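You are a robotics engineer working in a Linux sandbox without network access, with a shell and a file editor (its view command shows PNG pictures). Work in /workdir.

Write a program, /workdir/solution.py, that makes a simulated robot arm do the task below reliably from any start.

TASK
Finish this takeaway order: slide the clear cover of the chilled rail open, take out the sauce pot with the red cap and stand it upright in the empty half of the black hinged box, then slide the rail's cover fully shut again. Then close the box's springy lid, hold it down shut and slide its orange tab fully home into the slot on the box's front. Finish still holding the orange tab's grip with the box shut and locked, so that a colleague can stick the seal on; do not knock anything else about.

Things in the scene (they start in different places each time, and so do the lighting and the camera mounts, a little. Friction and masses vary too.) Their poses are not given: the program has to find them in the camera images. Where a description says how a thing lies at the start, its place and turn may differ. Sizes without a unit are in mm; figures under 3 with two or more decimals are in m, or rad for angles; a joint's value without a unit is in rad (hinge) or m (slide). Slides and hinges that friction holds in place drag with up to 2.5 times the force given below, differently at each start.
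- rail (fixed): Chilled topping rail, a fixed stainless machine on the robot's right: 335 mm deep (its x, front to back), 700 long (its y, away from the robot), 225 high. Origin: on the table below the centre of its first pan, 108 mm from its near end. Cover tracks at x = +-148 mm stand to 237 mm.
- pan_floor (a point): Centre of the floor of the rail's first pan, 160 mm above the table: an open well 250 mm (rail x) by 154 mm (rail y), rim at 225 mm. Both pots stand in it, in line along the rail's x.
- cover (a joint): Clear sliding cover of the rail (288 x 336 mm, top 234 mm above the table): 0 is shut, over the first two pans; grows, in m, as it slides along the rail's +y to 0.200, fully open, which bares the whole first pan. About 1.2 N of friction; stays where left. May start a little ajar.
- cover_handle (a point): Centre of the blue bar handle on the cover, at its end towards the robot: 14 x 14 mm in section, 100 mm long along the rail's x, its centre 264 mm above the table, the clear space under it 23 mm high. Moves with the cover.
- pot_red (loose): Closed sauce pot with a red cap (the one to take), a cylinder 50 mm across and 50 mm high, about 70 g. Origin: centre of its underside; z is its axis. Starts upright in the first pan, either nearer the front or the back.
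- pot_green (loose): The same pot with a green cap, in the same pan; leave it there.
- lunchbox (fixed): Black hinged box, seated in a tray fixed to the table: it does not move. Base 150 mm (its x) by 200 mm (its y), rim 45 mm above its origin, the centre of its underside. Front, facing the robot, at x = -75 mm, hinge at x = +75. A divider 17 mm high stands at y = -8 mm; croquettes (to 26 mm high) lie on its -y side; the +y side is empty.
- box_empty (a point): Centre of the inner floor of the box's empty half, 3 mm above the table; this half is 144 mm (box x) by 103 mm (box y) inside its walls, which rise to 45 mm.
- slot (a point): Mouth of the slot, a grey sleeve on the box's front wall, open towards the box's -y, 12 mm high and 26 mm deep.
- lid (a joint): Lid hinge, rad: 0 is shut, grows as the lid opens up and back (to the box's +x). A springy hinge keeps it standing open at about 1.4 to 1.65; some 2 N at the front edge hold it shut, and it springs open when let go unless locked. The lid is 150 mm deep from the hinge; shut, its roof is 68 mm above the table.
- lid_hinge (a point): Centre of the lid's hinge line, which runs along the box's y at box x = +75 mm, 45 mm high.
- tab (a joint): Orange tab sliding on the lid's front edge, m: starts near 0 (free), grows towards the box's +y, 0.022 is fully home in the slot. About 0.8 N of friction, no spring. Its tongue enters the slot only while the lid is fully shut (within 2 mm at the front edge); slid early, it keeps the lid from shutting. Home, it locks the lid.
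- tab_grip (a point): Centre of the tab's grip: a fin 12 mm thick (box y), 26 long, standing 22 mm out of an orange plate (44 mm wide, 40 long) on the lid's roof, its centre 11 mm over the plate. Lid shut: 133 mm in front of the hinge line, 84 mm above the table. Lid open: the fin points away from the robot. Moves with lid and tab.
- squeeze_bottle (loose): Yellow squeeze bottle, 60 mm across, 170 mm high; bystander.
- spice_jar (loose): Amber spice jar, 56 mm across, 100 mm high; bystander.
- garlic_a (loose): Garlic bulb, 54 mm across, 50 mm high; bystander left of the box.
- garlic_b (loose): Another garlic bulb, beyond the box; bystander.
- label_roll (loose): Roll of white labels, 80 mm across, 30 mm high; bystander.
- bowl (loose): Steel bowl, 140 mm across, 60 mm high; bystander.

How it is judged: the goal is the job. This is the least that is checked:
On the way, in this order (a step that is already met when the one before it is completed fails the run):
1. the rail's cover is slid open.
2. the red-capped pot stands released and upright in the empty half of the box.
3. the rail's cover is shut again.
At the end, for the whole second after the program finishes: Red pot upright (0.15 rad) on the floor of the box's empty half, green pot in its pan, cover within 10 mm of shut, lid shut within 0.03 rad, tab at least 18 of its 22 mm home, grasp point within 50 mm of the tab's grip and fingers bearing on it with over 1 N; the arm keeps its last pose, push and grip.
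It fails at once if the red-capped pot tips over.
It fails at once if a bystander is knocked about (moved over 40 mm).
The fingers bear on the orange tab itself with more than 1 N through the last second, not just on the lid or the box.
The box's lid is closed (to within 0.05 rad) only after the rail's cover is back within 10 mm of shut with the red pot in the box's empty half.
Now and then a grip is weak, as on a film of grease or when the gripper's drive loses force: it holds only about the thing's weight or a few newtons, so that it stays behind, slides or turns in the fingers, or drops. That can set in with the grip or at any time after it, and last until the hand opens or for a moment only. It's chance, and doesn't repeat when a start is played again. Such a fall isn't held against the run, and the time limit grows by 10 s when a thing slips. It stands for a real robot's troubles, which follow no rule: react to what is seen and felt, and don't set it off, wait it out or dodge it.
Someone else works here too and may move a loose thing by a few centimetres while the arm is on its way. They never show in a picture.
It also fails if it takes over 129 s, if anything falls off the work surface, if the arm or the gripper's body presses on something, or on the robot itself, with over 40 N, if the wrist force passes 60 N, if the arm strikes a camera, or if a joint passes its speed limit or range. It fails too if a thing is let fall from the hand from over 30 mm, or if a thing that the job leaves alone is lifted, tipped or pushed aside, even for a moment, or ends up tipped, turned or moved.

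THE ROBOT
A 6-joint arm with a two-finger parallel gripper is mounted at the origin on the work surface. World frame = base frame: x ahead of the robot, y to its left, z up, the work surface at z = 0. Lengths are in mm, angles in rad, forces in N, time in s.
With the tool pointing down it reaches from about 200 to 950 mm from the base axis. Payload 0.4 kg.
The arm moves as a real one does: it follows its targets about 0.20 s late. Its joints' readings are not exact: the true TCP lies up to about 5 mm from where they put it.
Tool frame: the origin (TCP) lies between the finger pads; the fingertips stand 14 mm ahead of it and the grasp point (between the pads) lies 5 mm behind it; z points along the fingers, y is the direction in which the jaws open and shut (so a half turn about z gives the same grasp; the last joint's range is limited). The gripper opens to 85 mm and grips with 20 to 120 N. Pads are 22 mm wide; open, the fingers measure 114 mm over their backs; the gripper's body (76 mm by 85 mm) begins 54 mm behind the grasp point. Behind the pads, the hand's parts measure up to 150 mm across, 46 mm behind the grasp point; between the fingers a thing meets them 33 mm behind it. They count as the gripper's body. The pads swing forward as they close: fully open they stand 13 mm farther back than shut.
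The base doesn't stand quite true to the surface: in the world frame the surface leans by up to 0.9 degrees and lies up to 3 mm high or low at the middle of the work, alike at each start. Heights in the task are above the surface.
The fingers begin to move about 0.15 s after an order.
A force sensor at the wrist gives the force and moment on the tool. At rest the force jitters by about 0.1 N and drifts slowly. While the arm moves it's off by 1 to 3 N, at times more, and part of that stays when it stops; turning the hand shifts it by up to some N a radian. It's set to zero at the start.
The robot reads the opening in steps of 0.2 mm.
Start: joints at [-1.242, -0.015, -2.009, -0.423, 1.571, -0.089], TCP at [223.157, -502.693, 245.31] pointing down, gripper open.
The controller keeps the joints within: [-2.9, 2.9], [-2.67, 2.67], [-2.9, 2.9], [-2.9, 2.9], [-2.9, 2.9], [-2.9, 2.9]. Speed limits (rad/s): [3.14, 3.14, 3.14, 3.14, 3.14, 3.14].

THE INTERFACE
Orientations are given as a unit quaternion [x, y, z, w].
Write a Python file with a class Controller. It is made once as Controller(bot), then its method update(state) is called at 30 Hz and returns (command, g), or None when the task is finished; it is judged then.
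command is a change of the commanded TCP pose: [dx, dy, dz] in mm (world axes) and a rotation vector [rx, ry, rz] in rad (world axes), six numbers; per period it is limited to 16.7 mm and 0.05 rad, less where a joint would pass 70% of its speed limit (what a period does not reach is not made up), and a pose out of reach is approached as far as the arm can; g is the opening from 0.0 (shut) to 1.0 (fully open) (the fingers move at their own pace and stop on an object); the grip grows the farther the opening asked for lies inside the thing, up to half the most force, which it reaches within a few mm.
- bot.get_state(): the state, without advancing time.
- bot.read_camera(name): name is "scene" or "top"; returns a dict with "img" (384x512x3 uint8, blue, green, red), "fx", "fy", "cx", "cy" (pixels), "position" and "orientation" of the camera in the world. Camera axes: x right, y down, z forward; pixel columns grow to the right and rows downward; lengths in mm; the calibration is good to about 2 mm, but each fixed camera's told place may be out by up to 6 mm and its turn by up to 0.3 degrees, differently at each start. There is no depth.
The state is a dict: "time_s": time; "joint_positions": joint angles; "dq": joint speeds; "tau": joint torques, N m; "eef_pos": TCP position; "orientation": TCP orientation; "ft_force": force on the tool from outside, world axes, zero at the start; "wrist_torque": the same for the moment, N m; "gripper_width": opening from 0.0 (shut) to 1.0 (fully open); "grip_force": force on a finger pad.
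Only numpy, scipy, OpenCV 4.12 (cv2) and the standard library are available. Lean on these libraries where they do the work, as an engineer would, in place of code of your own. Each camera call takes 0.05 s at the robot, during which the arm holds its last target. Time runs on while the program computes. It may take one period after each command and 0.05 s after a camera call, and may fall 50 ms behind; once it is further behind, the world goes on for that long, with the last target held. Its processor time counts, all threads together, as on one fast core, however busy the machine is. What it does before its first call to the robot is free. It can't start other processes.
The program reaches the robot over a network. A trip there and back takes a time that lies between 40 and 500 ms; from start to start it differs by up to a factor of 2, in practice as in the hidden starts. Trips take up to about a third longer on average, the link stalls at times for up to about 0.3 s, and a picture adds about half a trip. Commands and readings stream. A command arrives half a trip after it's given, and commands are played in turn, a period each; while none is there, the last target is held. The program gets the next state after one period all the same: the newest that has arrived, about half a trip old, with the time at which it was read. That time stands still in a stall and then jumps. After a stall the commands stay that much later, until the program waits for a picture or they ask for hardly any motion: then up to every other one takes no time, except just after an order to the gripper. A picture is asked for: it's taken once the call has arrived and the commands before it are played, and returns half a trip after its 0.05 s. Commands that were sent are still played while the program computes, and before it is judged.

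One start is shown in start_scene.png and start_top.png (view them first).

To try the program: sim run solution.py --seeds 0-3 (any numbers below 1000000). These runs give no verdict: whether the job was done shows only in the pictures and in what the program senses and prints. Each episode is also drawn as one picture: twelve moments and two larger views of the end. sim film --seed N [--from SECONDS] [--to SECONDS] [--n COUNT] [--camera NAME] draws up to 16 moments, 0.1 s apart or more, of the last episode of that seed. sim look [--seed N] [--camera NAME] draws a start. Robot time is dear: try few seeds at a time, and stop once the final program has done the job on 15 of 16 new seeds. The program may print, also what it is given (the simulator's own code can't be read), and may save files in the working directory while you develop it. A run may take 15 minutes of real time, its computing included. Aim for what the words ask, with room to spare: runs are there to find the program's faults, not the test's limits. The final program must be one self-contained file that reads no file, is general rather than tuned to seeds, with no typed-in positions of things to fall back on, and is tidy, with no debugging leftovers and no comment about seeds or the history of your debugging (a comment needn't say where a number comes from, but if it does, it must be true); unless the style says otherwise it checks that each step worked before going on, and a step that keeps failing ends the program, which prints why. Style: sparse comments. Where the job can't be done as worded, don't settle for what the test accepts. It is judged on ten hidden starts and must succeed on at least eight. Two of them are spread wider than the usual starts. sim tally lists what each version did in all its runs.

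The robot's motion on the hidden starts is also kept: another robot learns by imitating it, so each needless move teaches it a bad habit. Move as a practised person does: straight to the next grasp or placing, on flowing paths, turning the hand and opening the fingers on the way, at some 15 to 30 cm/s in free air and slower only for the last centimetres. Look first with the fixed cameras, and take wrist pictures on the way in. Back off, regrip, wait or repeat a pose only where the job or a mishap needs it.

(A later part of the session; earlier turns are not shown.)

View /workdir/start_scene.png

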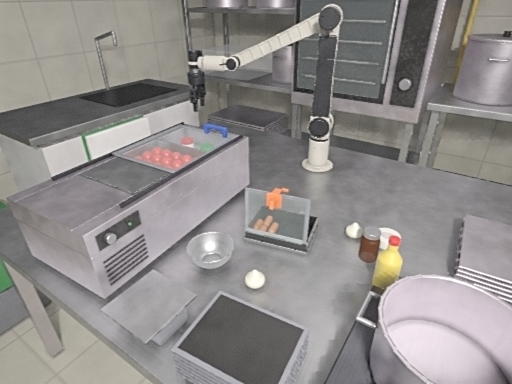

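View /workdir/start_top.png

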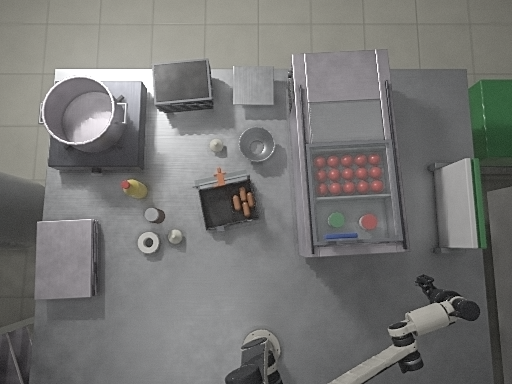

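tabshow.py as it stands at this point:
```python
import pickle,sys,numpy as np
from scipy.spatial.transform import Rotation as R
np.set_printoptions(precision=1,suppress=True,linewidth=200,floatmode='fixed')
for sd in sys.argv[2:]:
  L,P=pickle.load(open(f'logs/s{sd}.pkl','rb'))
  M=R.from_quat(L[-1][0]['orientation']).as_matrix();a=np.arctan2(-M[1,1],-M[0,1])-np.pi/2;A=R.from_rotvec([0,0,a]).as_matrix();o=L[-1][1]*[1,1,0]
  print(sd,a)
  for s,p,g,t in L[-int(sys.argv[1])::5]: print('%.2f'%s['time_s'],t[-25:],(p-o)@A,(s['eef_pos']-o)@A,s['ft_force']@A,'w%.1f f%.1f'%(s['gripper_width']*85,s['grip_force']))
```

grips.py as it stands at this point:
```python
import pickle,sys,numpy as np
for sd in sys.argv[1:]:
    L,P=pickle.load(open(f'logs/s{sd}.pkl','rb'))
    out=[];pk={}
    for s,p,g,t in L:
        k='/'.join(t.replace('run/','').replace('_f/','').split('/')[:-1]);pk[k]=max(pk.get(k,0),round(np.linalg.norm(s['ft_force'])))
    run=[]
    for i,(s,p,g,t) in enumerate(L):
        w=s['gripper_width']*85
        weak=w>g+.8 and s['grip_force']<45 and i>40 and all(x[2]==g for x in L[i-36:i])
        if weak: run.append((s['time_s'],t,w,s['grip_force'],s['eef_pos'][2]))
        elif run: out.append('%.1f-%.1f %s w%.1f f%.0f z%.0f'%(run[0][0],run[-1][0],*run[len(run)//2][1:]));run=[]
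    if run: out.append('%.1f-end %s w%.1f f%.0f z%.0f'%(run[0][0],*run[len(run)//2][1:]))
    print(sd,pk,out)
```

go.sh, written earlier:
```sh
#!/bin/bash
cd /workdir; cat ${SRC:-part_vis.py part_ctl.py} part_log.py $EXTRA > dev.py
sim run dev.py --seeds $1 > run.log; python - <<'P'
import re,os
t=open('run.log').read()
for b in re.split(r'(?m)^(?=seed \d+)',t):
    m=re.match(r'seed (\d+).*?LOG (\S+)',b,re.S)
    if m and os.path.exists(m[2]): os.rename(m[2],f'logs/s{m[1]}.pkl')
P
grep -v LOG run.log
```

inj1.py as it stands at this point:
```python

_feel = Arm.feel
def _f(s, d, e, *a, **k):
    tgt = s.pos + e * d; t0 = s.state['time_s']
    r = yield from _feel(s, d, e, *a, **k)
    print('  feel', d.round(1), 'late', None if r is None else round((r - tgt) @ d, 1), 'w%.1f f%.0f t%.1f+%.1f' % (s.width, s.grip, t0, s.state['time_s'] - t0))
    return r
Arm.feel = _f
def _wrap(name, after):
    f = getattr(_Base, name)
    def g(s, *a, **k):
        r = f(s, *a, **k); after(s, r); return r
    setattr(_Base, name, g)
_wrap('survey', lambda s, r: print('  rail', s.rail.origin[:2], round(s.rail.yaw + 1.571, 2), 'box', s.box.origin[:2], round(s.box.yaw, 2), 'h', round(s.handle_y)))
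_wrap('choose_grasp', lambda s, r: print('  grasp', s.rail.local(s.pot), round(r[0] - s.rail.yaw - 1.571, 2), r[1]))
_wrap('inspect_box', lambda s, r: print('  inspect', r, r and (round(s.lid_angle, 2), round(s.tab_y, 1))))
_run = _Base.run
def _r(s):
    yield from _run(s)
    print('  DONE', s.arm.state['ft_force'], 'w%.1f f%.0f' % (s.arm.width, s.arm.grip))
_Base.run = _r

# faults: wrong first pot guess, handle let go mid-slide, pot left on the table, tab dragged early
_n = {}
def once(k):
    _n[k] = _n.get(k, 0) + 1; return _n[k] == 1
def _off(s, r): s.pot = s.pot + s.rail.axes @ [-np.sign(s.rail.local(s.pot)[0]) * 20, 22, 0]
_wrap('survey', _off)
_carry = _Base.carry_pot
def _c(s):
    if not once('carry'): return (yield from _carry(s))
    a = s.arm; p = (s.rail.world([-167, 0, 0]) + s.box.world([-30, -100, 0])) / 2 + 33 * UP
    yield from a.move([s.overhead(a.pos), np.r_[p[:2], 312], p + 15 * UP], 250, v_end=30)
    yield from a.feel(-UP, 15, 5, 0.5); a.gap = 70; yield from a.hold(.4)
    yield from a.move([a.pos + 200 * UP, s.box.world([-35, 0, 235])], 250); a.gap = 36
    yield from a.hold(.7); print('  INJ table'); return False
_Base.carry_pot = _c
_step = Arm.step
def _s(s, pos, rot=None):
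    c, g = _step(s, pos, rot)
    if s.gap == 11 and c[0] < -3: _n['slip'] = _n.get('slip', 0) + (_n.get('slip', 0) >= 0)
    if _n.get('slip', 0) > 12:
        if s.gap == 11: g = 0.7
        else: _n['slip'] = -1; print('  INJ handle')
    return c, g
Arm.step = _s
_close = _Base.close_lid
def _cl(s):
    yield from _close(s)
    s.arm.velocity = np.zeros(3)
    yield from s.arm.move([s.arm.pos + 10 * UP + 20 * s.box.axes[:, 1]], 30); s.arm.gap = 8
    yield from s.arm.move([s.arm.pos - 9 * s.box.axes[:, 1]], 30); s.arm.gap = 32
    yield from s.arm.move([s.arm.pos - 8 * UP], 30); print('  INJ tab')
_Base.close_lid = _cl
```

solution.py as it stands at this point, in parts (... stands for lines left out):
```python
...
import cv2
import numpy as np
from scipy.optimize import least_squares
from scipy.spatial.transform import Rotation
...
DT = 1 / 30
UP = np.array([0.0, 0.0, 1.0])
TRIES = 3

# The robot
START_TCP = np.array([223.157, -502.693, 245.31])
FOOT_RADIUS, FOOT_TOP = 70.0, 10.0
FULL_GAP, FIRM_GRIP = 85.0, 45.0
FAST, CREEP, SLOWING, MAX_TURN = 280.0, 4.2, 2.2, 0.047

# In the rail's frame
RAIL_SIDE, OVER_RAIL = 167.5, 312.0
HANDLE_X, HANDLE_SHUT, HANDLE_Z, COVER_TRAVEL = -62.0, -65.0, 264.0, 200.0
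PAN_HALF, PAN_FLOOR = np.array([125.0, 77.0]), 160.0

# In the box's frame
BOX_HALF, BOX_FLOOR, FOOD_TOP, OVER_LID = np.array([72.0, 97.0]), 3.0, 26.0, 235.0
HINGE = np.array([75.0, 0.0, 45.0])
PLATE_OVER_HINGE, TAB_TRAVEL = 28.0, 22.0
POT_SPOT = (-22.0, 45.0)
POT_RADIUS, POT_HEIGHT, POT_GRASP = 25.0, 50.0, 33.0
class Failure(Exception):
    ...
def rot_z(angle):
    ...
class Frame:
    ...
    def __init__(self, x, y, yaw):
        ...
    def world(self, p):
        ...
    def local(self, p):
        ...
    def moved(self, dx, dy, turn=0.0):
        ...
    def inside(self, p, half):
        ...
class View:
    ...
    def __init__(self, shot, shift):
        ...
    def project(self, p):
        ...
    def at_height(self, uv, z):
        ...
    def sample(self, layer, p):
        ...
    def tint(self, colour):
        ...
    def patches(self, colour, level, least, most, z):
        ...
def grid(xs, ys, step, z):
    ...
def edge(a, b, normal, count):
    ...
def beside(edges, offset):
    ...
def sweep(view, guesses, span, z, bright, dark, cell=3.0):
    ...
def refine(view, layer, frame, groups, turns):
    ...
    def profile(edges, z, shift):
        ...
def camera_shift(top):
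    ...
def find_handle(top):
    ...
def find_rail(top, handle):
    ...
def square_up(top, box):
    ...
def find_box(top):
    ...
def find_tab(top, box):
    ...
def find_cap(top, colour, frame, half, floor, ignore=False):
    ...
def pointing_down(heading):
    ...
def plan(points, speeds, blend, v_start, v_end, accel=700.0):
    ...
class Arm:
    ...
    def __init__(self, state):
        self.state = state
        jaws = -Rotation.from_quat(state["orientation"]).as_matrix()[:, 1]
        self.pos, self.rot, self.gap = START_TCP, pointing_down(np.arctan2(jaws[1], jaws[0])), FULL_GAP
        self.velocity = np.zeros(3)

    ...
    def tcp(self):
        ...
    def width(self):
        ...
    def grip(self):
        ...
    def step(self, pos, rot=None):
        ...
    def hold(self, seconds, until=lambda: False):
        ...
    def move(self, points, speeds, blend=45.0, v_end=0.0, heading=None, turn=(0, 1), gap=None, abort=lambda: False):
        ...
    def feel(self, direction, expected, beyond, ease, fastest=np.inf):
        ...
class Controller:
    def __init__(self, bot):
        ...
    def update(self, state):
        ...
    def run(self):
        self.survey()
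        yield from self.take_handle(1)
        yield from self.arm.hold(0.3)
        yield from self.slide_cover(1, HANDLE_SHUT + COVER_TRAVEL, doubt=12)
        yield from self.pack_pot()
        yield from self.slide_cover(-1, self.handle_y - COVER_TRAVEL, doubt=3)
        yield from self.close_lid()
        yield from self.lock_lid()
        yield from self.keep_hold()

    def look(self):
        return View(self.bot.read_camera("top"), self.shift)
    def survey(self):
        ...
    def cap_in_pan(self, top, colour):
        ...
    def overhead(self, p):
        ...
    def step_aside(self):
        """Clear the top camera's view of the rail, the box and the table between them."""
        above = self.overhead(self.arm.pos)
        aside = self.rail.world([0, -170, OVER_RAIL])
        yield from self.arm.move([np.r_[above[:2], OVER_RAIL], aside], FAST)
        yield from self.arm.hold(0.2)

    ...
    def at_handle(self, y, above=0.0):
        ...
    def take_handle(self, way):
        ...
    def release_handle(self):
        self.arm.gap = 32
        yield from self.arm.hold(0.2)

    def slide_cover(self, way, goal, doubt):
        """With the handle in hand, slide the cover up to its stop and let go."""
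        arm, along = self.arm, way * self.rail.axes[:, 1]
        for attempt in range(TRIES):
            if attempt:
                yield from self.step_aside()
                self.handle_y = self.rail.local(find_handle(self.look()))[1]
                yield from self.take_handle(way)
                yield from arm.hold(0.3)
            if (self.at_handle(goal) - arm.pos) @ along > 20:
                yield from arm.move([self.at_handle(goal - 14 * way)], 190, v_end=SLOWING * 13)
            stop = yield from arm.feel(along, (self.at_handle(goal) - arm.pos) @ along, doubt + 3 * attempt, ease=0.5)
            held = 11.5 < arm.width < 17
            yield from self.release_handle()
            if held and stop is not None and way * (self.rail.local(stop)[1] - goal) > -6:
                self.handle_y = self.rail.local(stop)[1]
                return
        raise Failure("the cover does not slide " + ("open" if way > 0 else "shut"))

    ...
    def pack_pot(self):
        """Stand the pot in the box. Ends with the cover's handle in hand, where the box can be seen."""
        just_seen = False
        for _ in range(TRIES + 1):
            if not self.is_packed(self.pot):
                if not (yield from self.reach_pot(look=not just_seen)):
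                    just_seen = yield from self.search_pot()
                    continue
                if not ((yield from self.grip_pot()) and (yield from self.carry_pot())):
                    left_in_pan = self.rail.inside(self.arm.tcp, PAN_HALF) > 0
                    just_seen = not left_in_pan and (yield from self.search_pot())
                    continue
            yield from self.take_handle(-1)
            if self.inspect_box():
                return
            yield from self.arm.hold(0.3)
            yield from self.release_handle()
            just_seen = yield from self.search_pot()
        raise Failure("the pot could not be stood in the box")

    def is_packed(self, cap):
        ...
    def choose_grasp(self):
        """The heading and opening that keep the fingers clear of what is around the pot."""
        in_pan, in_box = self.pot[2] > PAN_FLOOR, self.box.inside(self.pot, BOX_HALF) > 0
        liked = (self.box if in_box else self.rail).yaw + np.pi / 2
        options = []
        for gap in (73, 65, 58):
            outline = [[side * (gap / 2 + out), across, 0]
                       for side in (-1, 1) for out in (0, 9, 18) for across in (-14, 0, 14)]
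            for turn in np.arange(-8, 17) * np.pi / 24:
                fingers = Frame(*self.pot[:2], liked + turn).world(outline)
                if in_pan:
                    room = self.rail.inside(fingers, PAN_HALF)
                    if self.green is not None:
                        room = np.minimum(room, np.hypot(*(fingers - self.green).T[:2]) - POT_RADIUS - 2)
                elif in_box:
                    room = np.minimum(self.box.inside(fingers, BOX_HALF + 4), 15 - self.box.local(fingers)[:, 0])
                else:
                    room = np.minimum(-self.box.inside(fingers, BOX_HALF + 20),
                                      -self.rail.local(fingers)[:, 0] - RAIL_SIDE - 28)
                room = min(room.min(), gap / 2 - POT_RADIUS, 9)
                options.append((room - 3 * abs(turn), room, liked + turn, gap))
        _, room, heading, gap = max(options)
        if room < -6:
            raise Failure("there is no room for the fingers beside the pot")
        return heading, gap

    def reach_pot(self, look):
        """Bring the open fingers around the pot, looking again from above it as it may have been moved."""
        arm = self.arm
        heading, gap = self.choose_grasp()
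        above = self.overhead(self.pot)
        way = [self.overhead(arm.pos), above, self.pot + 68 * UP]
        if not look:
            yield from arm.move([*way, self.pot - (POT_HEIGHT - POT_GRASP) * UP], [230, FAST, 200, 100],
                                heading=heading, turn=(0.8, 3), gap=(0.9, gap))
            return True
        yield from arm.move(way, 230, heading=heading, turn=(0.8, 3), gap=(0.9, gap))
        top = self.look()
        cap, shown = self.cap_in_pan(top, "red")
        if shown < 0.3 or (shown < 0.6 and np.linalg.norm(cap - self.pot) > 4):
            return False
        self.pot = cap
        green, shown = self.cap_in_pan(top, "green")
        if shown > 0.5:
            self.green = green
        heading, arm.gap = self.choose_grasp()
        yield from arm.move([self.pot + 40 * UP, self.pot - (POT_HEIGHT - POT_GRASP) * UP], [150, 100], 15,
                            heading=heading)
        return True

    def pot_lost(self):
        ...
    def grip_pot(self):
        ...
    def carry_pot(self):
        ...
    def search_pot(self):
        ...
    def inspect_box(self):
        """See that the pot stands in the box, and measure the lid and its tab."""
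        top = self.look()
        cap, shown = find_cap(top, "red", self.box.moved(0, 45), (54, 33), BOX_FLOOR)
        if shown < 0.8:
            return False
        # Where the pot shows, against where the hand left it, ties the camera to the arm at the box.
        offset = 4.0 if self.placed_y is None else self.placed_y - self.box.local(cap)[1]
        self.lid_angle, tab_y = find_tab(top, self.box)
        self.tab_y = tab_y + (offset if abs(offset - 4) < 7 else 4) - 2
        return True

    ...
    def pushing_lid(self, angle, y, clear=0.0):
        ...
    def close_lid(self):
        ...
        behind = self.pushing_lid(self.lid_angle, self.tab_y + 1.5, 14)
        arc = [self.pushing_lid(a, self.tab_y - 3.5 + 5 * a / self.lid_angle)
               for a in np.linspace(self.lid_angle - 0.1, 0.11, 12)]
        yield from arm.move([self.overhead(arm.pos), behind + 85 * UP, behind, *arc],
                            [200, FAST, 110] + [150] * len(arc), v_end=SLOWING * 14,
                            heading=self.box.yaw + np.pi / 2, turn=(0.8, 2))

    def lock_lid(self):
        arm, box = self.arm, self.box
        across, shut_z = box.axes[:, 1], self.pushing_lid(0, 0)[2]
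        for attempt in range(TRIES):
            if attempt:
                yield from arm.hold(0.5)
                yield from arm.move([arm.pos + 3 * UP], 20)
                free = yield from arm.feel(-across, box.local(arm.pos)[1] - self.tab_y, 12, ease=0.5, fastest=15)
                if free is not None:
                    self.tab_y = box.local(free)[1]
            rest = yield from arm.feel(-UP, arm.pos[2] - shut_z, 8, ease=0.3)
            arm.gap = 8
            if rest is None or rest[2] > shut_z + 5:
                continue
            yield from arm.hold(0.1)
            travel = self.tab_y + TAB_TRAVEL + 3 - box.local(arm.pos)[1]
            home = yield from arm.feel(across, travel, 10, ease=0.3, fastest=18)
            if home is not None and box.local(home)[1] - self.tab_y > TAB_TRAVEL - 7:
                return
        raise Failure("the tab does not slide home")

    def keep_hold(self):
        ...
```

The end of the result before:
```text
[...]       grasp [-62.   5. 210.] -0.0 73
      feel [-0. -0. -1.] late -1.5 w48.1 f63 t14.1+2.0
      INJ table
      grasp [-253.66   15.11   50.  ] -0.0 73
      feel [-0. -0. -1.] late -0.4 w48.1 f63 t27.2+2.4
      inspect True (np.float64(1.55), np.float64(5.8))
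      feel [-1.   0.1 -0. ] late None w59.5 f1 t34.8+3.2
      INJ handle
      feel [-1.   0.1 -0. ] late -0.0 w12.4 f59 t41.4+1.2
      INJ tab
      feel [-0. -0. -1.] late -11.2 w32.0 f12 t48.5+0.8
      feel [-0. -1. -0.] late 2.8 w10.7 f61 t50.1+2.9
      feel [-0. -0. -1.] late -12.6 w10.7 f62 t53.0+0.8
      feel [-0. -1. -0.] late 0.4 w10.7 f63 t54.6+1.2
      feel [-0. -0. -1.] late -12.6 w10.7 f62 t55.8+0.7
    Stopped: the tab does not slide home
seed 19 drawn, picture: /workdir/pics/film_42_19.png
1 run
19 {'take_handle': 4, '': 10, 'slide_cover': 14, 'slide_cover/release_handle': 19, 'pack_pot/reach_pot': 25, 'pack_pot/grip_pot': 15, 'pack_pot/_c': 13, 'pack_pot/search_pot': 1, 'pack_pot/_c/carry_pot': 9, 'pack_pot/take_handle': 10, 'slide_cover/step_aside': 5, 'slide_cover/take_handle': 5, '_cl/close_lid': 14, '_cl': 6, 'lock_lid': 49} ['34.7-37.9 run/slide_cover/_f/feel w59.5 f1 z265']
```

```bash
cd /workdir; python tabshow.py 170 19 | tail -22; python - <<'E'
s=open('solution.py').read()
def rep(a,b):
    global s
    assert s.count(a)==1,a
    s=s.replace(a,b)
a=s.index("    def lock_lid(self):");b=s.index("            rest = yield from")
s=s[:a]+'''    def free_tab(self):
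        """Draw the tab back off the slot, and loosen the fingers so that the lid can swing again."""
        arm, box = self.arm, self.box
        yield from arm.hold(0.5)
        yield from arm.move([arm.pos + 1.5 * UP], 20)
        travel = box.local(arm.pos)[1] - self.tab_y
        stop = yield from arm.feel(-box.axes[:, 1], travel, 12, ease=0.5, fastest=15)
        if stop is not None:
            self.tab_y = box.local(stop)[1]
        arm.gap = STRADDLE
        yield from arm.hold(1.0)

    def lock_lid(self):
        arm, box = self.arm, self.box
        across, shut_z = box.axes[:, 1], self.pushing_lid(0, 0)[2]
        for attempt in range(TRIES):
            if attempt:
                yield from self.free_tab()
'''+s[b:]
rep("self.arm.gap = 32","self.arm.gap = STRADDLE")
rep("FULL_GAP, FIRM_GRIP = 85.0, 45.0","FULL_GAP, STRADDLE, FIRM_GRIP = 85.0, 32.0, 45.0")
open('solution.py','w').write(s)
t=open('inj1.py').read()
t=open('part_dbg.py').read()+'''
_n = {}
_g = Arm.grip.fget
def _grip(s):
    if s.gap == 36 and not _n.get('w'):
        _n['seen'] = 1; return min(_g(s), 20)
    if s.gap > 50 and _n.get('seen') and not _n.get('w'): _n['w'] = 1; print('  INJ weak')
    return _g(s)
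Arm.grip = property(_grip)
_carry = _Base.carry_pot
def _c(s):
    yield from _carry(s); a = s.arm
    yield from a.move([s.overhead(a.pos)], 200); print('  INJ in box'); return False
_Base.carry_pot = _c
'''+t[t.index('_close = '):]
open('inj2.py','w').write(t)
E
export SRC=solution.py EXTRA=inj2.py; ./go.sh 20; python grips.py 20
```

```text
52.83 run/lock_lid/_f/feel [-0.0 -3.7 95.3] [ 2.4 -0.0 94.9] [12.0  4.8 -5.5] w10.7 f60.8
52.98 run/lock_lid/_f/feel [ 0.0  0.4 95.3] [ 2.4 -0.1 94.9] [12.9  5.9 -6.2] w10.7 f60.7
53.17 run/lock_lid/_f/feel [ 0.0  0.4 91.0] [ 2.4 -0.3 95.0] [13.5  6.9 -6.4] w10.7 f60.7
53.32 run/lock_lid/_f/feel [ 0.0  0.4 88.1] [ 2.4 -0.4 95.0] [13.8  8.0 -6.9] w10.7 f60.7
53.50 run/lock_lid/_f/feel [ 0.0  0.4 86.1] [ 2.4 -0.6 95.1] [14.4  8.7 -7.0] w10.7 f60.7
53.66 run/lock_lid/_f/feel [ 0.0  0.4 84.7] [ 2.5 -0.2 95.1] [12.1  5.5 -6.3] w10.7 f61.0
53.79 run/lock_lid/_f/feel [ 0.0  0.4 93.7] [ 2.0  0.0 93.4] [1.9 3.4 2.1] w10.7 f61.2
53.99 run/lock_lid/hold [ 0.0  0.4 93.7] [ 1.2  0.2 90.7] [-10.3   2.4  11.6] w10.7 f63.7
54.17 run/lock_lid/hold [ 0.0  0.4 93.7] [ 0.5  0.2 88.1] [-11.4   1.8  12.4] w10.7 f63.7
54.33 run/lock_lid/hold [ 0.0  0.4 93.7] [-0.0  0.2 86.3] [-12.1   2.1  12.0] w10.7 f63.3
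54.49 run/lock_lid/move [ 0.0  0.4 96.4] [ 0.6  0.1 89.3] [11.4  3.1 -3.7] w10.7 f63.3
54.67 run/lock_lid/_f/feel [-0.0 -0.2 96.7] [ 1.1  0.1 91.1] [ 19.0   3.9 -10.5] w10.7 f63.6
54.83 run/lock_lid/_f/feel [-0.0 -0.9 96.7] [ 1.3  0.1 92.1] [ 25.0   4.2 -15.0] w10.7 f63.7
54.99 run/lock_lid/_f/feel [-0.0 -1.6 96.7] [ 1.7  0.0 93.5] [ 27.8   4.6 -17.0] w10.7 f63.1
55.06 run/lock_lid/_f/feel [-0.0 -2.3 96.7] [ 1.9 -0.0 93.9] [ 27.4   4.9 -16.3] w10.7 f62.6
55.33 run/lock_lid/_f/feel [-0.0 -3.0 96.7] [ 2.0 -0.3 94.4] [ 29.2   6.8 -17.9] w10.7 f62.5
55.48 run/lock_lid/_f/feel [-0.0 -3.7 96.7] [ 2.0 -0.3 94.4] [ 29.3   7.3 -18.0] w10.7 f62.5
55.67 run/lock_lid/_f/feel [-0.0 -4.4 96.7] [ 2.0 -0.4 94.5] [ 29.0   8.3 -18.3] w10.7 f62.5
55.83 run/lock_lid/_f/feel [ 0.0  0.0 93.7] [ 2.1 -0.5 94.8] [ 27.6   8.8 -16.9] w10.7 f62.0
55.96 run/lock_lid/_f/feel [ 0.0  0.0 89.9] [ 2.1 -0.7 94.9] [ 26.7   9.7 -16.2] w10.7 f62.0
56.17 run/lock_lid/_f/feel [ 0.0  0.0 87.4] [ 2.2 -0.7 95.1] [ 26.7  10.1 -17.0] w10.7 f62.0
56.31 run/lock_lid/_f/feel [ 0.0  0.0 85.6] [ 2.2 -0.3 94.9] [ 23.0   6.5 -14.0] w10.7 f62.3
seed 20: ran (44.58 s, 0.14 s of it while the program computed)
  peaks (forces smoothed over 0.04 s; joint_speed as a share of its limit): {'wrist_N': 25.55, 'joint_speed': 0.36}
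  printed:
      rail [ 433.57 -428.24] 0.01 box [610.36  20.97] 0.19 h -65
      feel [1. 0. 0.] late -1.1 w12.4 f60 t3.8+1.9
      grasp [-59. -12. 210.] -0.0 73
      grasp [-59. -12. 210.] -0.0 73
      grasp [-59. -12. 210.] -0.0 73
      grasp [-58. -12. 210.] -0.0 73
      grasp [-58. -12. 210.] -0.0 73
      grasp [-58. -11. 210.] -0.0 73
      grasp [-58. -11. 210.] -0.0 73
      grasp [-57. -10. 210.] -0.0 73
    Stopped: the pot could not be stood in the box
seed 20 drawn, picture: /workdir/pics/film_43_20.png
1 run
20 {'take_handle': 5, '': 2, 'slide_cover': 13, 'slide_cover/release_handle': 18, 'pack_pot/reach_pot': 26, 'pack_pot/grip_pot': 17} ['19.3-19.5 run/pack_pot/grip_pot/hold w49.7 f2 z192']
```

```bash
cd /workdir; python - <<'E'
t=open('inj2.py').read()
a=t.index("def _grip(s):");b=t.index("Arm.grip = ")
t=t[:a]+'''def _grip(s):
    if s.gap == 36:
        _n['k'] = _n.get('k', 0) + 1
        if _n['k'] <= 45: return min(_g(s), 20)
    return _g(s)
'''+t[b:]
open('inj2.py','w').write(t)
E
export SRC=solution.py EXTRA=inj2.py; ./go.sh 20; python grips.py 20
```

```text
seed 20: ran (44.23 s, 0.44 s of it while the program computed)
  peaks (forces smoothed over 0.04 s; joint_speed as a share of its limit): {'wrist_N': 25.26, 'joint_speed': 0.54}
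  printed:
      rail [ 433.57 -428.24] 0.01 box [610.36  20.97] 0.19 h -65
      feel [1. 0. 0.] late -1.1 w12.4 f60 t3.8+1.9
      grasp [-59. -12. 210.] -0.0 73
      grasp [-59. -12. 210.] -0.0 73
      feel [-0. -0. -1.] late -0.0 w48.1 f63 t15.0+2.5
      INJ in box
      inspect True (np.float64(1.49), np.float64(5.5))
      feel [-1. -0. -0.] late -0.2 w12.4 f58 t28.1+2.0
      INJ tab
      feel [-0. -0. -1.] late -1.1 w32.0 f4 t36.3+2.2
      feel [-0.2  1.   0. ] late -2.1 w10.6 f62 t38.6+3.5
      DONE [ -4.19 -10.46   8.4 ] w10.6 f62
seed 20 drawn, picture: /workdir/pics/film_44_20.png
1 run
20 {'take_handle': 3, '': 14, 'slide_cover': 16, 'slide_cover/release_handle': 18, 'pack_pot/reach_pot': 25, 'pack_pot/grip_pot': 4, 'pack_pot/_c/carry_pot': 10, 'pack_pot/_c': 12, 'pack_pot/search_pot': 4, 'pack_pot/search_pot/step_aside': 4, 'pack_pot/take_handle': 5, '_cl/close_lid': 23, '_cl': 4, 'lock_lid': 26, 'keep_hold': 14} ['10.1-10.3 run/pack_pot/grip_pot/hold w49.7 f2 z192']
```

```bash
cd /workdir; python - <<'E'
s=open('solution.py').read()
def rep(a,b):
    global s
    assert s.count(a)==1,a
    s=s.replace(a,b)
rep("np.arange(-8, 17) * np.pi / 24","np.arange(-6, 18) * np.pi / 24")
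rep("for _ in range(TRIES + 1):","for _ in range(TRIES + 2):")
rep("""        offset = 4.0 if self.placed_y is None else self.placed_y - self.box.local(cap)[1]
        self.lid_angle, tab_y = find_tab(top, self.box)
        self.tab_y = tab_y + (offset if abs(offset - 4) < 7 else 4) - 2
""","""        offset = None if self.placed_y is None else self.placed_y - self.box.local(cap)[1]
        if offset is None or abs(offset - USUAL_OFFSET) > 7:
            offset = USUAL_OFFSET
        self.lid_angle, tab_y = find_tab(top, self.box)
        self.tab_y = tab_y + offset - 2
""")
rep("FAST, CREEP, SLOWING, MAX_TURN = 280.0, 4.2, 2.2, 0.047\n","""FAST, CREEP = 280.0, 4.2  # mm/s
SLOWING = 2.2  # mm/s for each mm left to a contact
MAX_TURN = 0.047  # per period
USUAL_OFFSET = 4.0  # of the arm's y reading from the camera's, at the box
""")
rep('''"""With the handle in hand, slide the cover up to its stop and let go."""''','''"""With the handle in hand, slide the cover up to its stop, at most doubt beyond the goal, and let go."""''')
rep("""        self.pos, self.rot, self.gap = START_TCP, pointing_down(np.arctan2(jaws[1], jaws[0])), FULL_GAP
""","""        # The first reading lies a few mm off the pose that commands are counted from.
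        self.pos = START_TCP if np.linalg.norm(self.tcp - START_TCP) < 8 else self.tcp
        self.rot, self.gap = pointing_down(np.arctan2(jaws[1], jaws[0])), FULL_GAP
""")
rep("""        above = self.overhead(self.arm.pos)
        aside = self.rail.world([0, -170, OVER_RAIL])
        yield from self.arm.move([np.r_[above[:2], OVER_RAIL], aside], FAST)
""","""        yield from self.arm.move([np.r_[self.arm.pos[:2], OVER_RAIL], self.rail.world([0, -170, OVER_RAIL])], FAST)
""")
rep("""        above = self.overhead(self.pot)
        way = [self.overhead(arm.pos), above, self.pot + 68 * UP]
""","""        way = [self.overhead(arm.pos), self.overhead(self.pot), self.pot + 68 * UP]
""")
open('solution.py','w').write(s)
t=open('inj1.py').read()
open('inj3.py','w').write(open('part_dbg.py').read()+t[t.index('_close = '):].replace('+ 20 * s.box','+ 24 * s.box').replace('- 9 * s.box','- 6 * s.box'))
E
export SRC=solution.py EXTRA=inj3.py; ./go.sh 21; python grips.py 21
```

```text
seed 21: ran (40.34 s, 0.21 s of it while the program computed)
  peaks (forces smoothed over 0.04 s; joint_speed as a share of its limit): {'wrist_N': 36.58, 'joint_speed': 0.35}
  printed:
      rail [ 407.24 -352.02] -0.07 box [528.03 212.2 ] -0.17 h -61
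      feel [ 1.  -0.1  0. ] late -0.6 w12.4 f61 t3.9+1.7
      grasp [-56.   8. 210.] -0.0 73
      grasp [-57.   9. 210.] -0.0 73
      feel [-0. -0. -1.] late -0.4 w48.0 f63 t12.6+2.3
      inspect True (np.float64(1.63), np.float64(3.7))
      feel [-1.   0.1 -0. ] late -0.2 w12.4 f58 t20.4+1.9
      INJ tab
      feel [-0. -0. -1.] late -10.4 w32.0 f9 t28.7+0.8
      feel [-0.2 -1.  -0. ] late -0.2 w10.7 f60 t30.1+2.2
      feel [-0. -0. -1.] late 0.4 w32.0 f4 t33.3+2.1
      feel [0.2 1.  0. ] late -1.9 w10.6 f64 t35.5+2.8
      DONE [-14.29  -4.99  18.  ] w10.6 f65
seed 21 drawn, picture: /workdir/pics/film_45_21.png
1 run
21 {'take_handle': 3, '': 24, 'slide_cover': 15, 'slide_cover/release_handle': 22, 'pack_pot/reach_pot': 22, 'pack_pot/grip_pot': 16, 'pack_pot/carry_pot': 10, 'pack_pot/take_handle': 10, '_cl/close_lid': 24, '_cl': 3, 'lock_lid': 21, 'lock_lid/free_tab': 37, 'keep_hold': 25} []
```

```bash
cd /workdir; python - <<'E'
s=open('solution.py').read()
def rep(a,b):
    global s
    assert s.count(a)==1,a
    s=s.replace(a,b)
rep("""            if attempt:
                yield from self.step_aside()
""","""            if attempt:
                print("The cover did not reach its stop; taking the handle again.")
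                yield from self.step_aside()
""")
rep("""                    left_in_pan =""","""                    print("The pot is not in hand; looking for it again.")
                    left_in_pan =""")
rep("""            if firm:
                break
""","""            if firm:
                break
            print("The grip on the pot was weak.")
""")
rep("""                yield from self.free_tab()
""","""                print("The box did not lock; freeing the tab.")
                yield from self.free_tab()
""")
rep("""        yield from self.keep_hold()
""","""        yield from self.keep_hold()
        slid = self.box.local(self.arm.tcp)[1] - self.tab_y
        print(f"Done: tab slid about {slid:.0f} mm and held with {self.arm.grip:.0f} N.")
""")
open('solution.py','w').write(s)
E
sim run solution.py --seeds 100-107
```

```text
seed 100: ran (36.69 s, 0.27 s of it while the program computed)
  peaks (forces smoothed over 0.04 s; joint_speed as a share of its limit): {'wrist_N': 25.33, 'joint_speed': 0.35}
  printed:
    Done: tab slid about 23 mm and held with 64 N.
seed 101: ran (36.97 s, 0.68 s of it while the program computed)
  peaks (forces smoothed over 0.04 s; joint_speed as a share of its limit): {'wrist_N': 25.22, 'joint_speed': 0.27}
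  printed:
    Done: tab slid about 22 mm and held with 66 N.
seed 102: ran (37.59 s, 0.33 s of it while the program computed)
  peaks (forces smoothed over 0.04 s; joint_speed as a share of its limit): {'wrist_N': 24.62, 'joint_speed': 0.31}
  printed:
    Done: tab slid about 22 mm and held with 65 N.
seed 103: ran (37.29 s, 0.76 s of it while the program computed)
  peaks (forces smoothed over 0.04 s; joint_speed as a share of its limit): {'wrist_N': 31.08, 'joint_speed': 0.3}
  printed:
    Done: tab slid about 22 mm and held with 65 N.
seed 104: ran (33.57 s, 0.2 s of it while the program computed)
  peaks (forces smoothed over 0.04 s; joint_speed as a share of its limit): {'wrist_N': 31.21, 'joint_speed': 0.32}
  printed:
    Done: tab slid about 22 mm and held with 66 N.
seed 105: ran (35.68 s, 0.36 s of it while the program computed)
  peaks (forces smoothed over 0.04 s; joint_speed as a share of its limit): {'wrist_N': 25.7, 'joint_speed': 0.27}
  printed:
    Done: tab slid about 21 mm and held with 66 N.
seed 106: ran (35.99 s, 0.26 s of it while the program computed)
  peaks (forces smoothed over 0.04 s; joint_speed as a share of its limit): {'wrist_N': 30.11, 'joint_speed': 0.3}
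  printed:
    Done: tab slid about 23 mm and held with 63 N.
seed 107: ran (34.75 s, 0.47 s of it while the program computed)
  peaks (forces smoothed over 0.04 s; joint_speed as a share of its limit): {'wrist_N': 27.59, 'joint_speed': 0.29}
  printed:
    Done: tab slid about 21 mm and held with 64 N.
seed 100 drawn, picture: /workdir/pics/film_53_100.png
seed 101 drawn, picture: /workdir/pics/film_53_101.png
seed 102 drawn, picture: /workdir/pics/film_53_102.png
seed 103 drawn, picture: /workdir/pics/film_53_103.png
seed 104 drawn, picture: /workdir/pics/film_53_104.png
seed 105 drawn, picture: /workdir/pics/film_53_105.png
seed 106 drawn, picture: /workdir/pics/film_53_106.png
seed 107 drawn, picture: /workdir/pics/film_53_107.png
8 run
```

```bash
cd /workdir; sim run solution.py --seeds 108-115 | grep -v drawn; python - <<'E'
import cv2,glob,numpy as np
T=[];U=[]
for s in range(100,116):
    im=cv2.imread(glob.glob(f'pics/film_*_{s}.png')[0])
    a=im[770:1040,130:540].copy();b=im[790:1060,730:1110].copy();cv2.putText(a,str(s),(3,18),0,.7,(0,255,255),2);T.append(np.hstack([a,b]))
for k in(0,1): cv2.imwrite('ab'[k]+'.png',np.vstack([np.hstack(T[k*8+i:k*8+i+2]) for i in range(0,8,2)]))
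E
```

View /workdir/a.png

View /workdir/b.png

```text
seed 108: ran (36.32 s, 0.23 s of it while the program computed)
  peaks (forces smoothed over 0.04 s; joint_speed as a share of its limit): {'wrist_N': 27.8, 'joint_speed': 0.34}
  printed:
    Done: tab slid about 21 mm and held with 67 N.
seed 109: ran (36.81 s, 0.66 s of it while the program computed)
  peaks (forces smoothed over 0.04 s; joint_speed as a share of its limit): {'wrist_N': 31.09, 'joint_speed': 0.34}
  printed:
    Done: tab slid about 21 mm and held with 62 N.
seed 110: ran (36.45 s, 0.38 s of it while the program computed)
  peaks (forces smoothed over 0.04 s; joint_speed as a share of its limit): {'wrist_N': 29.44, 'joint_speed': 0.3}
  printed:
    Done: tab slid about 23 mm and held with 62 N.
seed 111: ran (36.88 s, 0.48 s of it while the program computed)
  peaks (forces smoothed over 0.04 s; joint_speed as a share of its limit): {'wrist_N': 24.49, 'joint_speed': 0.34}
  printed:
    Done: tab slid about 23 mm and held with 65 N.
seed 112: ran (35.25 s, 0.16 s of it while the program computed)
  peaks (forces smoothed over 0.04 s; joint_speed as a share of its limit): {'wrist_N': 28.49, 'joint_speed': 0.31}
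  printed:
    Done: tab slid about 23 mm and held with 65 N.
seed 113: ran (34.28 s, 0.39 s of it while the program computed)
  peaks (forces smoothed over 0.04 s; joint_speed as a share of its limit): {'wrist_N': 25.47, 'joint_speed': 0.28}
  printed:
    Done: tab slid about 21 mm and held with 63 N.
seed 114: ran (35.59 s, 0.42 s of it while the program computed)
  peaks (forces smoothed over 0.04 s; joint_speed as a share of its limit): {'wrist_N': 27.59, 'joint_speed': 0.33}
  printed:
    Done: tab slid about 22 mm and held with 66 N.
seed 115: ran (38.37 s, 0.36 s of it while the program computed)
  peaks (forces smoothed over 0.04 s; joint_speed as a share of its limit): {'wrist_N': 28.48, 'joint_speed': 0.46}
  printed:
    Done: tab slid about 21 mm and held with 66 N.
8 run
```

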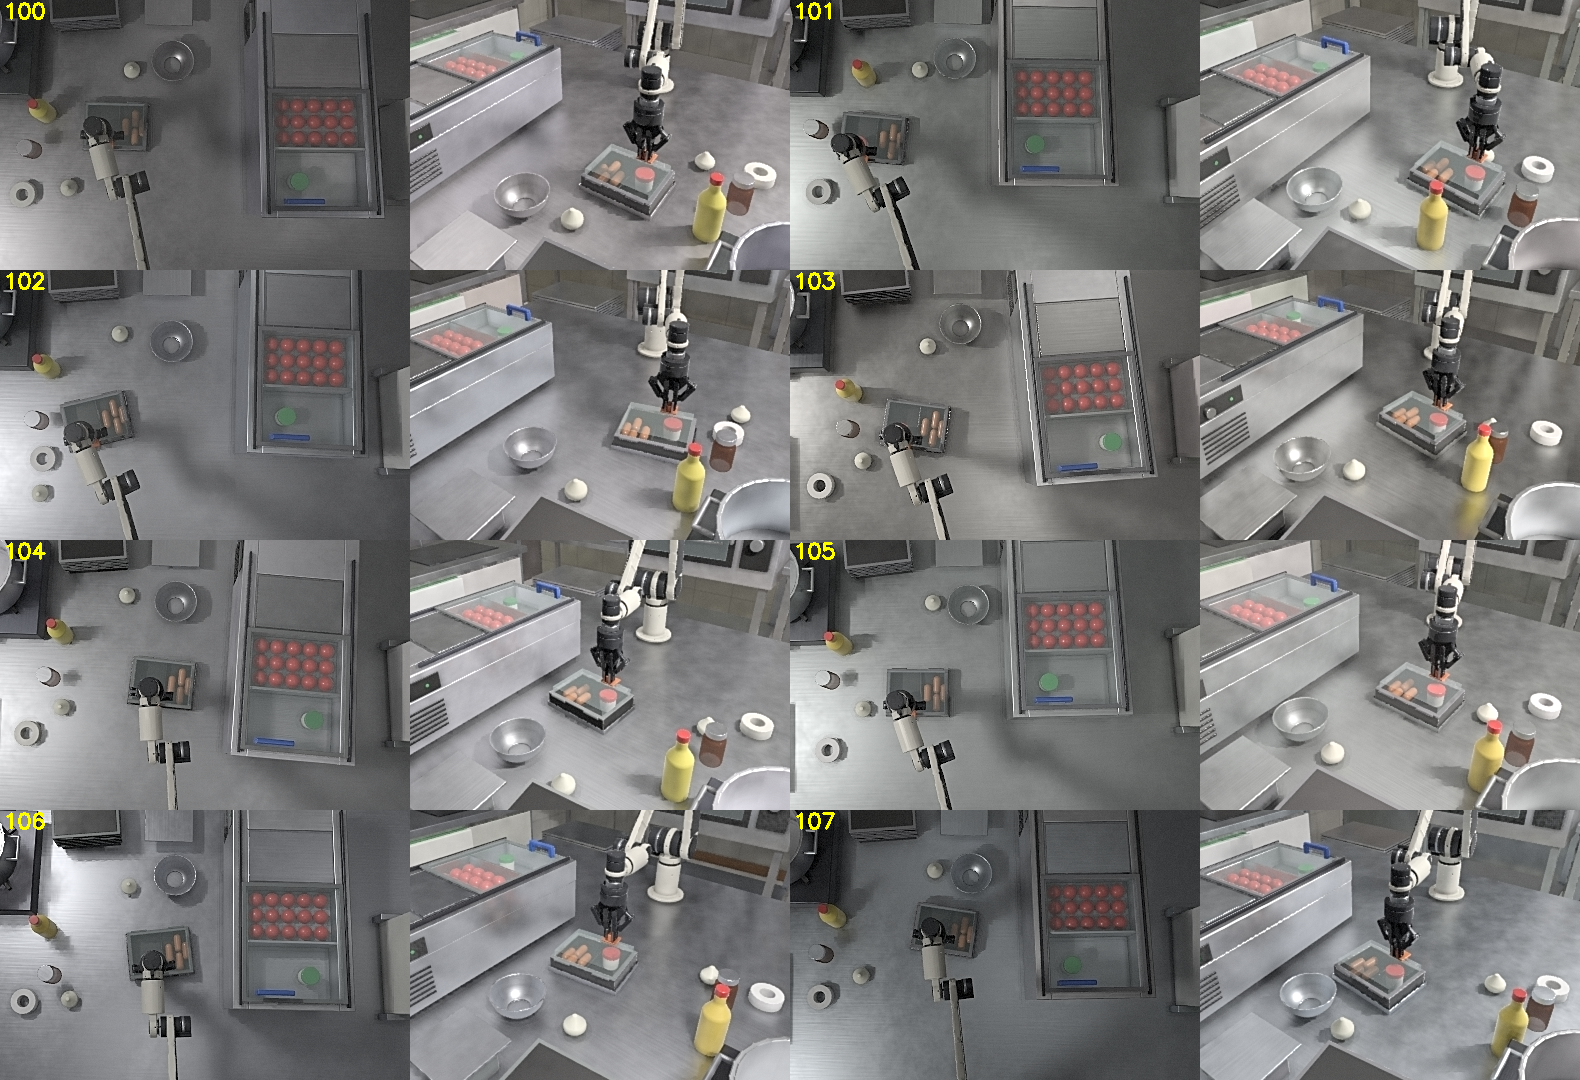

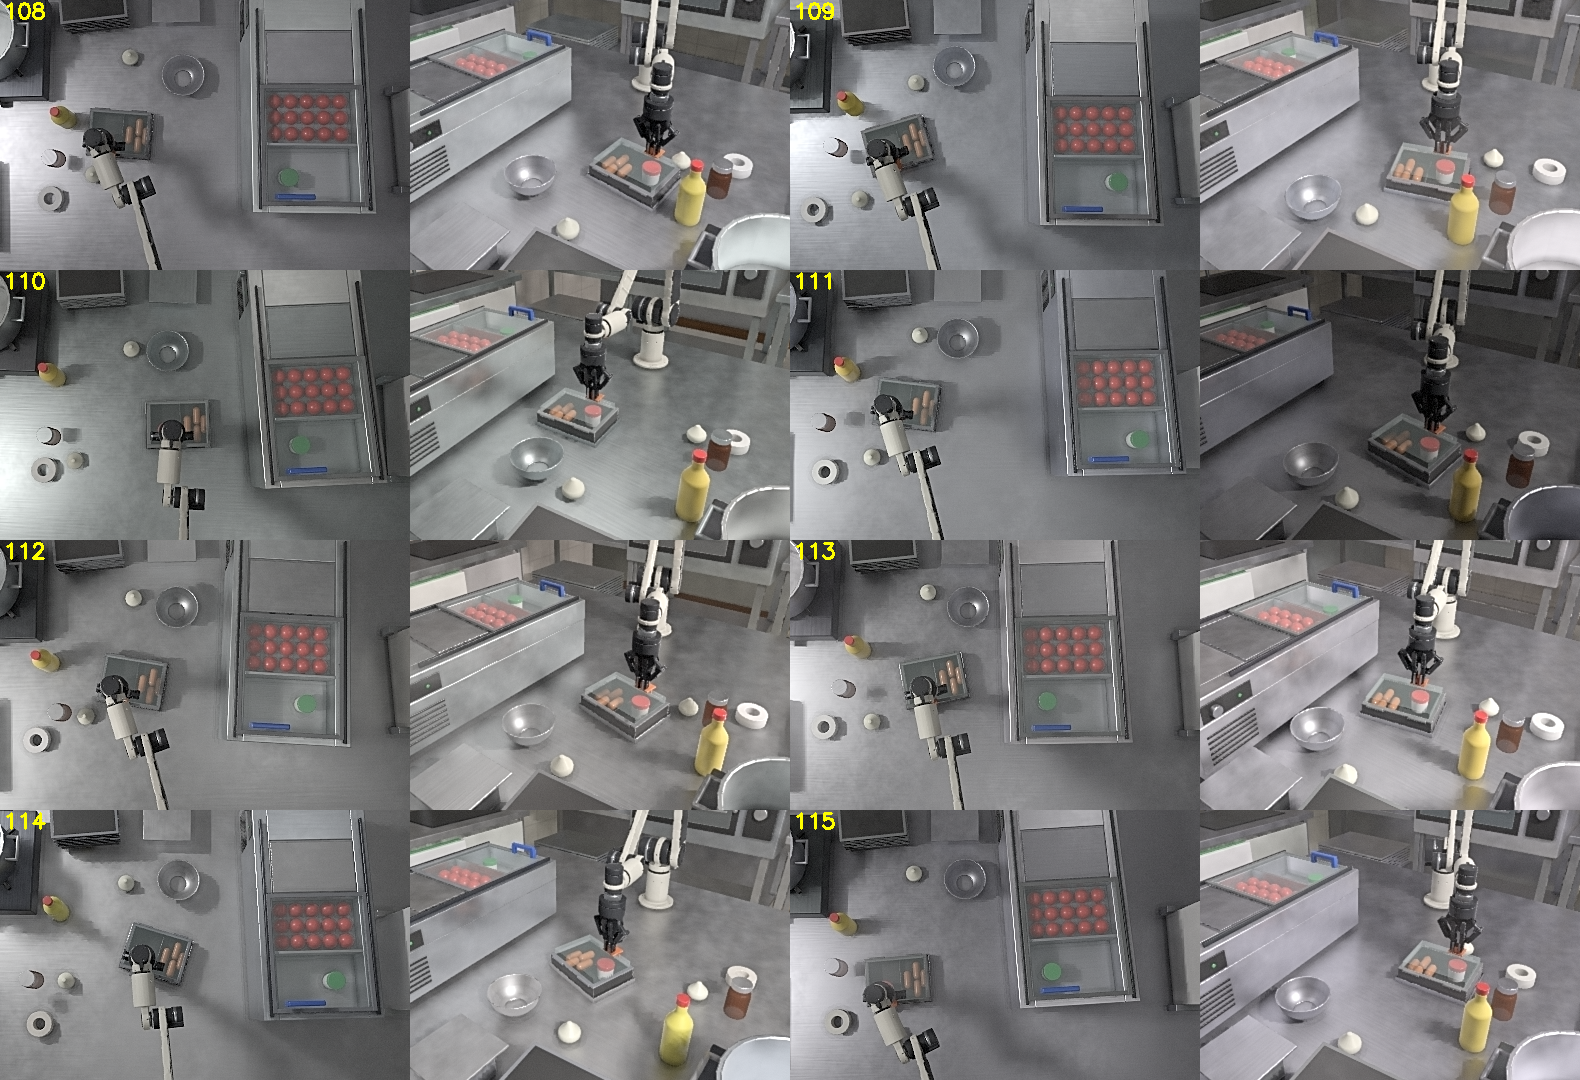

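```bash
cd /workdir; sim film --seed 108 --from 13 --to 36 --n 12 --camera top; sim tally | tail -30; grep -n "#" solution.py; awk 'length>120' solution.py | wc -l; cp $(ls -t pics/* | head -1) a.png
```

View /workdir/a.png

```text
picture: /workdir/pics/part_0_108.png
version 1, probe.py: 4 runs, on seeds 0-3; peak wrist force 0 N, highest fall 0 mm, largest shift of a thing to be left alone 0 mm
version 2, probe.py: 16 runs, on seeds 4-19; peak wrist force 0 N, highest fall 0 mm, largest shift of a thing to be left alone 0 mm
version 3, dev.py: 1 runs, on seeds 0; peak wrist force 55 N, highest fall 0 mm, largest shift of a thing to be left alone 0 mm
version 4, dev.py: 4 runs, on seeds 0-3; peak wrist force 48 N, highest fall 0 mm, largest shift of a thing to be left alone 0 mm
version 5, dev.py: 8 runs, on seeds 4-11; peak wrist force 33 N, highest fall 0 mm, largest shift of a thing to be left alone 0 mm
version 6, dev.py: 8 runs, on seeds 10,12-18; peak wrist force 40 N, highest fall 0 mm, largest shift of a thing to be left alone 0 mm
version 7, dev.py: 1 runs, on seeds 19; peak wrist force 47 N, highest fall 0 mm, largest shift of a thing to be left alone 0 mm
version 8, dev.py: 1 runs, on seeds 20; peak wrist force 26 N, highest fall 0 mm, largest shift of a thing to be left alone 0 mm
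version 9, dev.py: 1 runs, on seeds 20; peak wrist force 25 N, highest fall 0 mm, largest shift of a thing to be left alone 0 mm
version 10, dev.py: 1 runs, on seeds 21; peak wrist force 37 N, highest fall 0 mm, largest shift of a thing to be left alone 0 mm
version 11, solution.py as it stands: 16 runs, on seeds 100-115; peak wrist force 31 N, highest fall 0 mm, largest shift of a thing to be left alone 0 mm
17:# The robot
21:FAST, CREEP = 280.0, 4.2  # mm/s
22:SLOWING = 2.2  # mm/s for each mm left to a contact
23:MAX_TURN = 0.047  # per period
24:USUAL_OFFSET = 4.0  # of the arm's y reading from the camera's, at the box
26:# In the rail's frame
31:# In the box's frame
68:# ---------------------------------------------------------------- seeing
229:    # Glints on the rim would shift its edges, so only the darkest shades are used.
272:# ---------------------------------------------------------------- moving
317:        # The first reading lies a few mm off the pose that commands are counted from.
378:            # The force reads less truly while the hand is still moving fast.
394:# ---------------------------------------------------------------- the job
452:    # The rail's cover
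489:    # The pot
623:        # Where the pot shows, against where the hand left it, ties the camera to the arm at the box.
631:    # The box's lid
0
```

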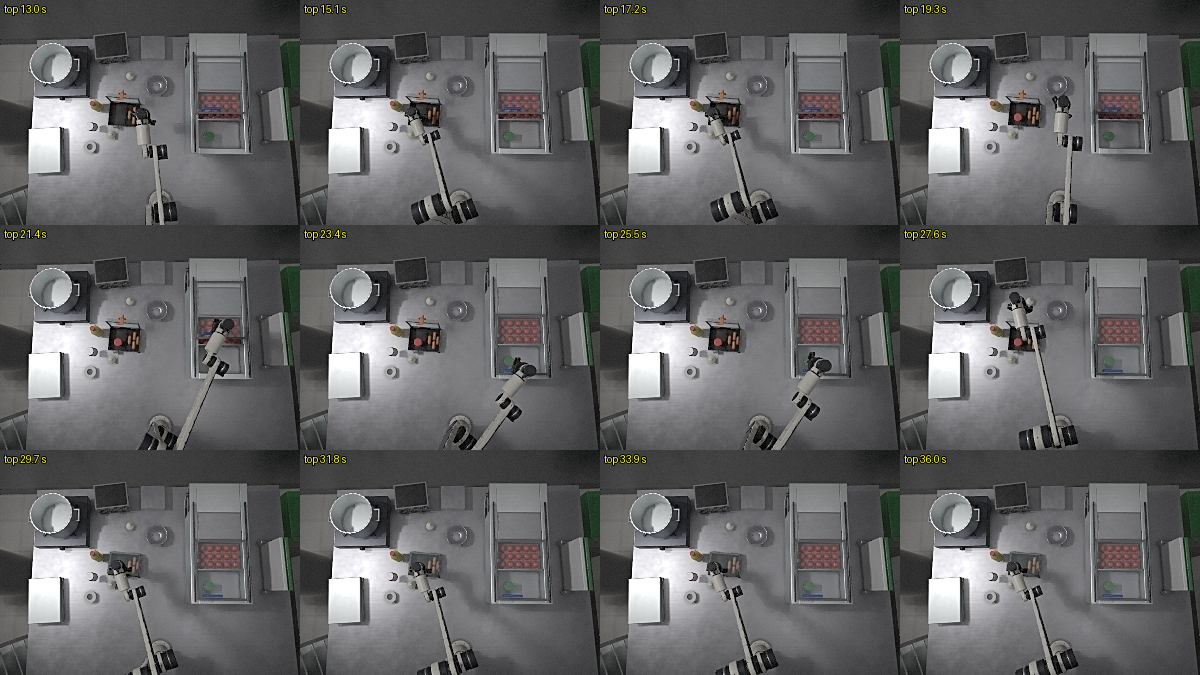

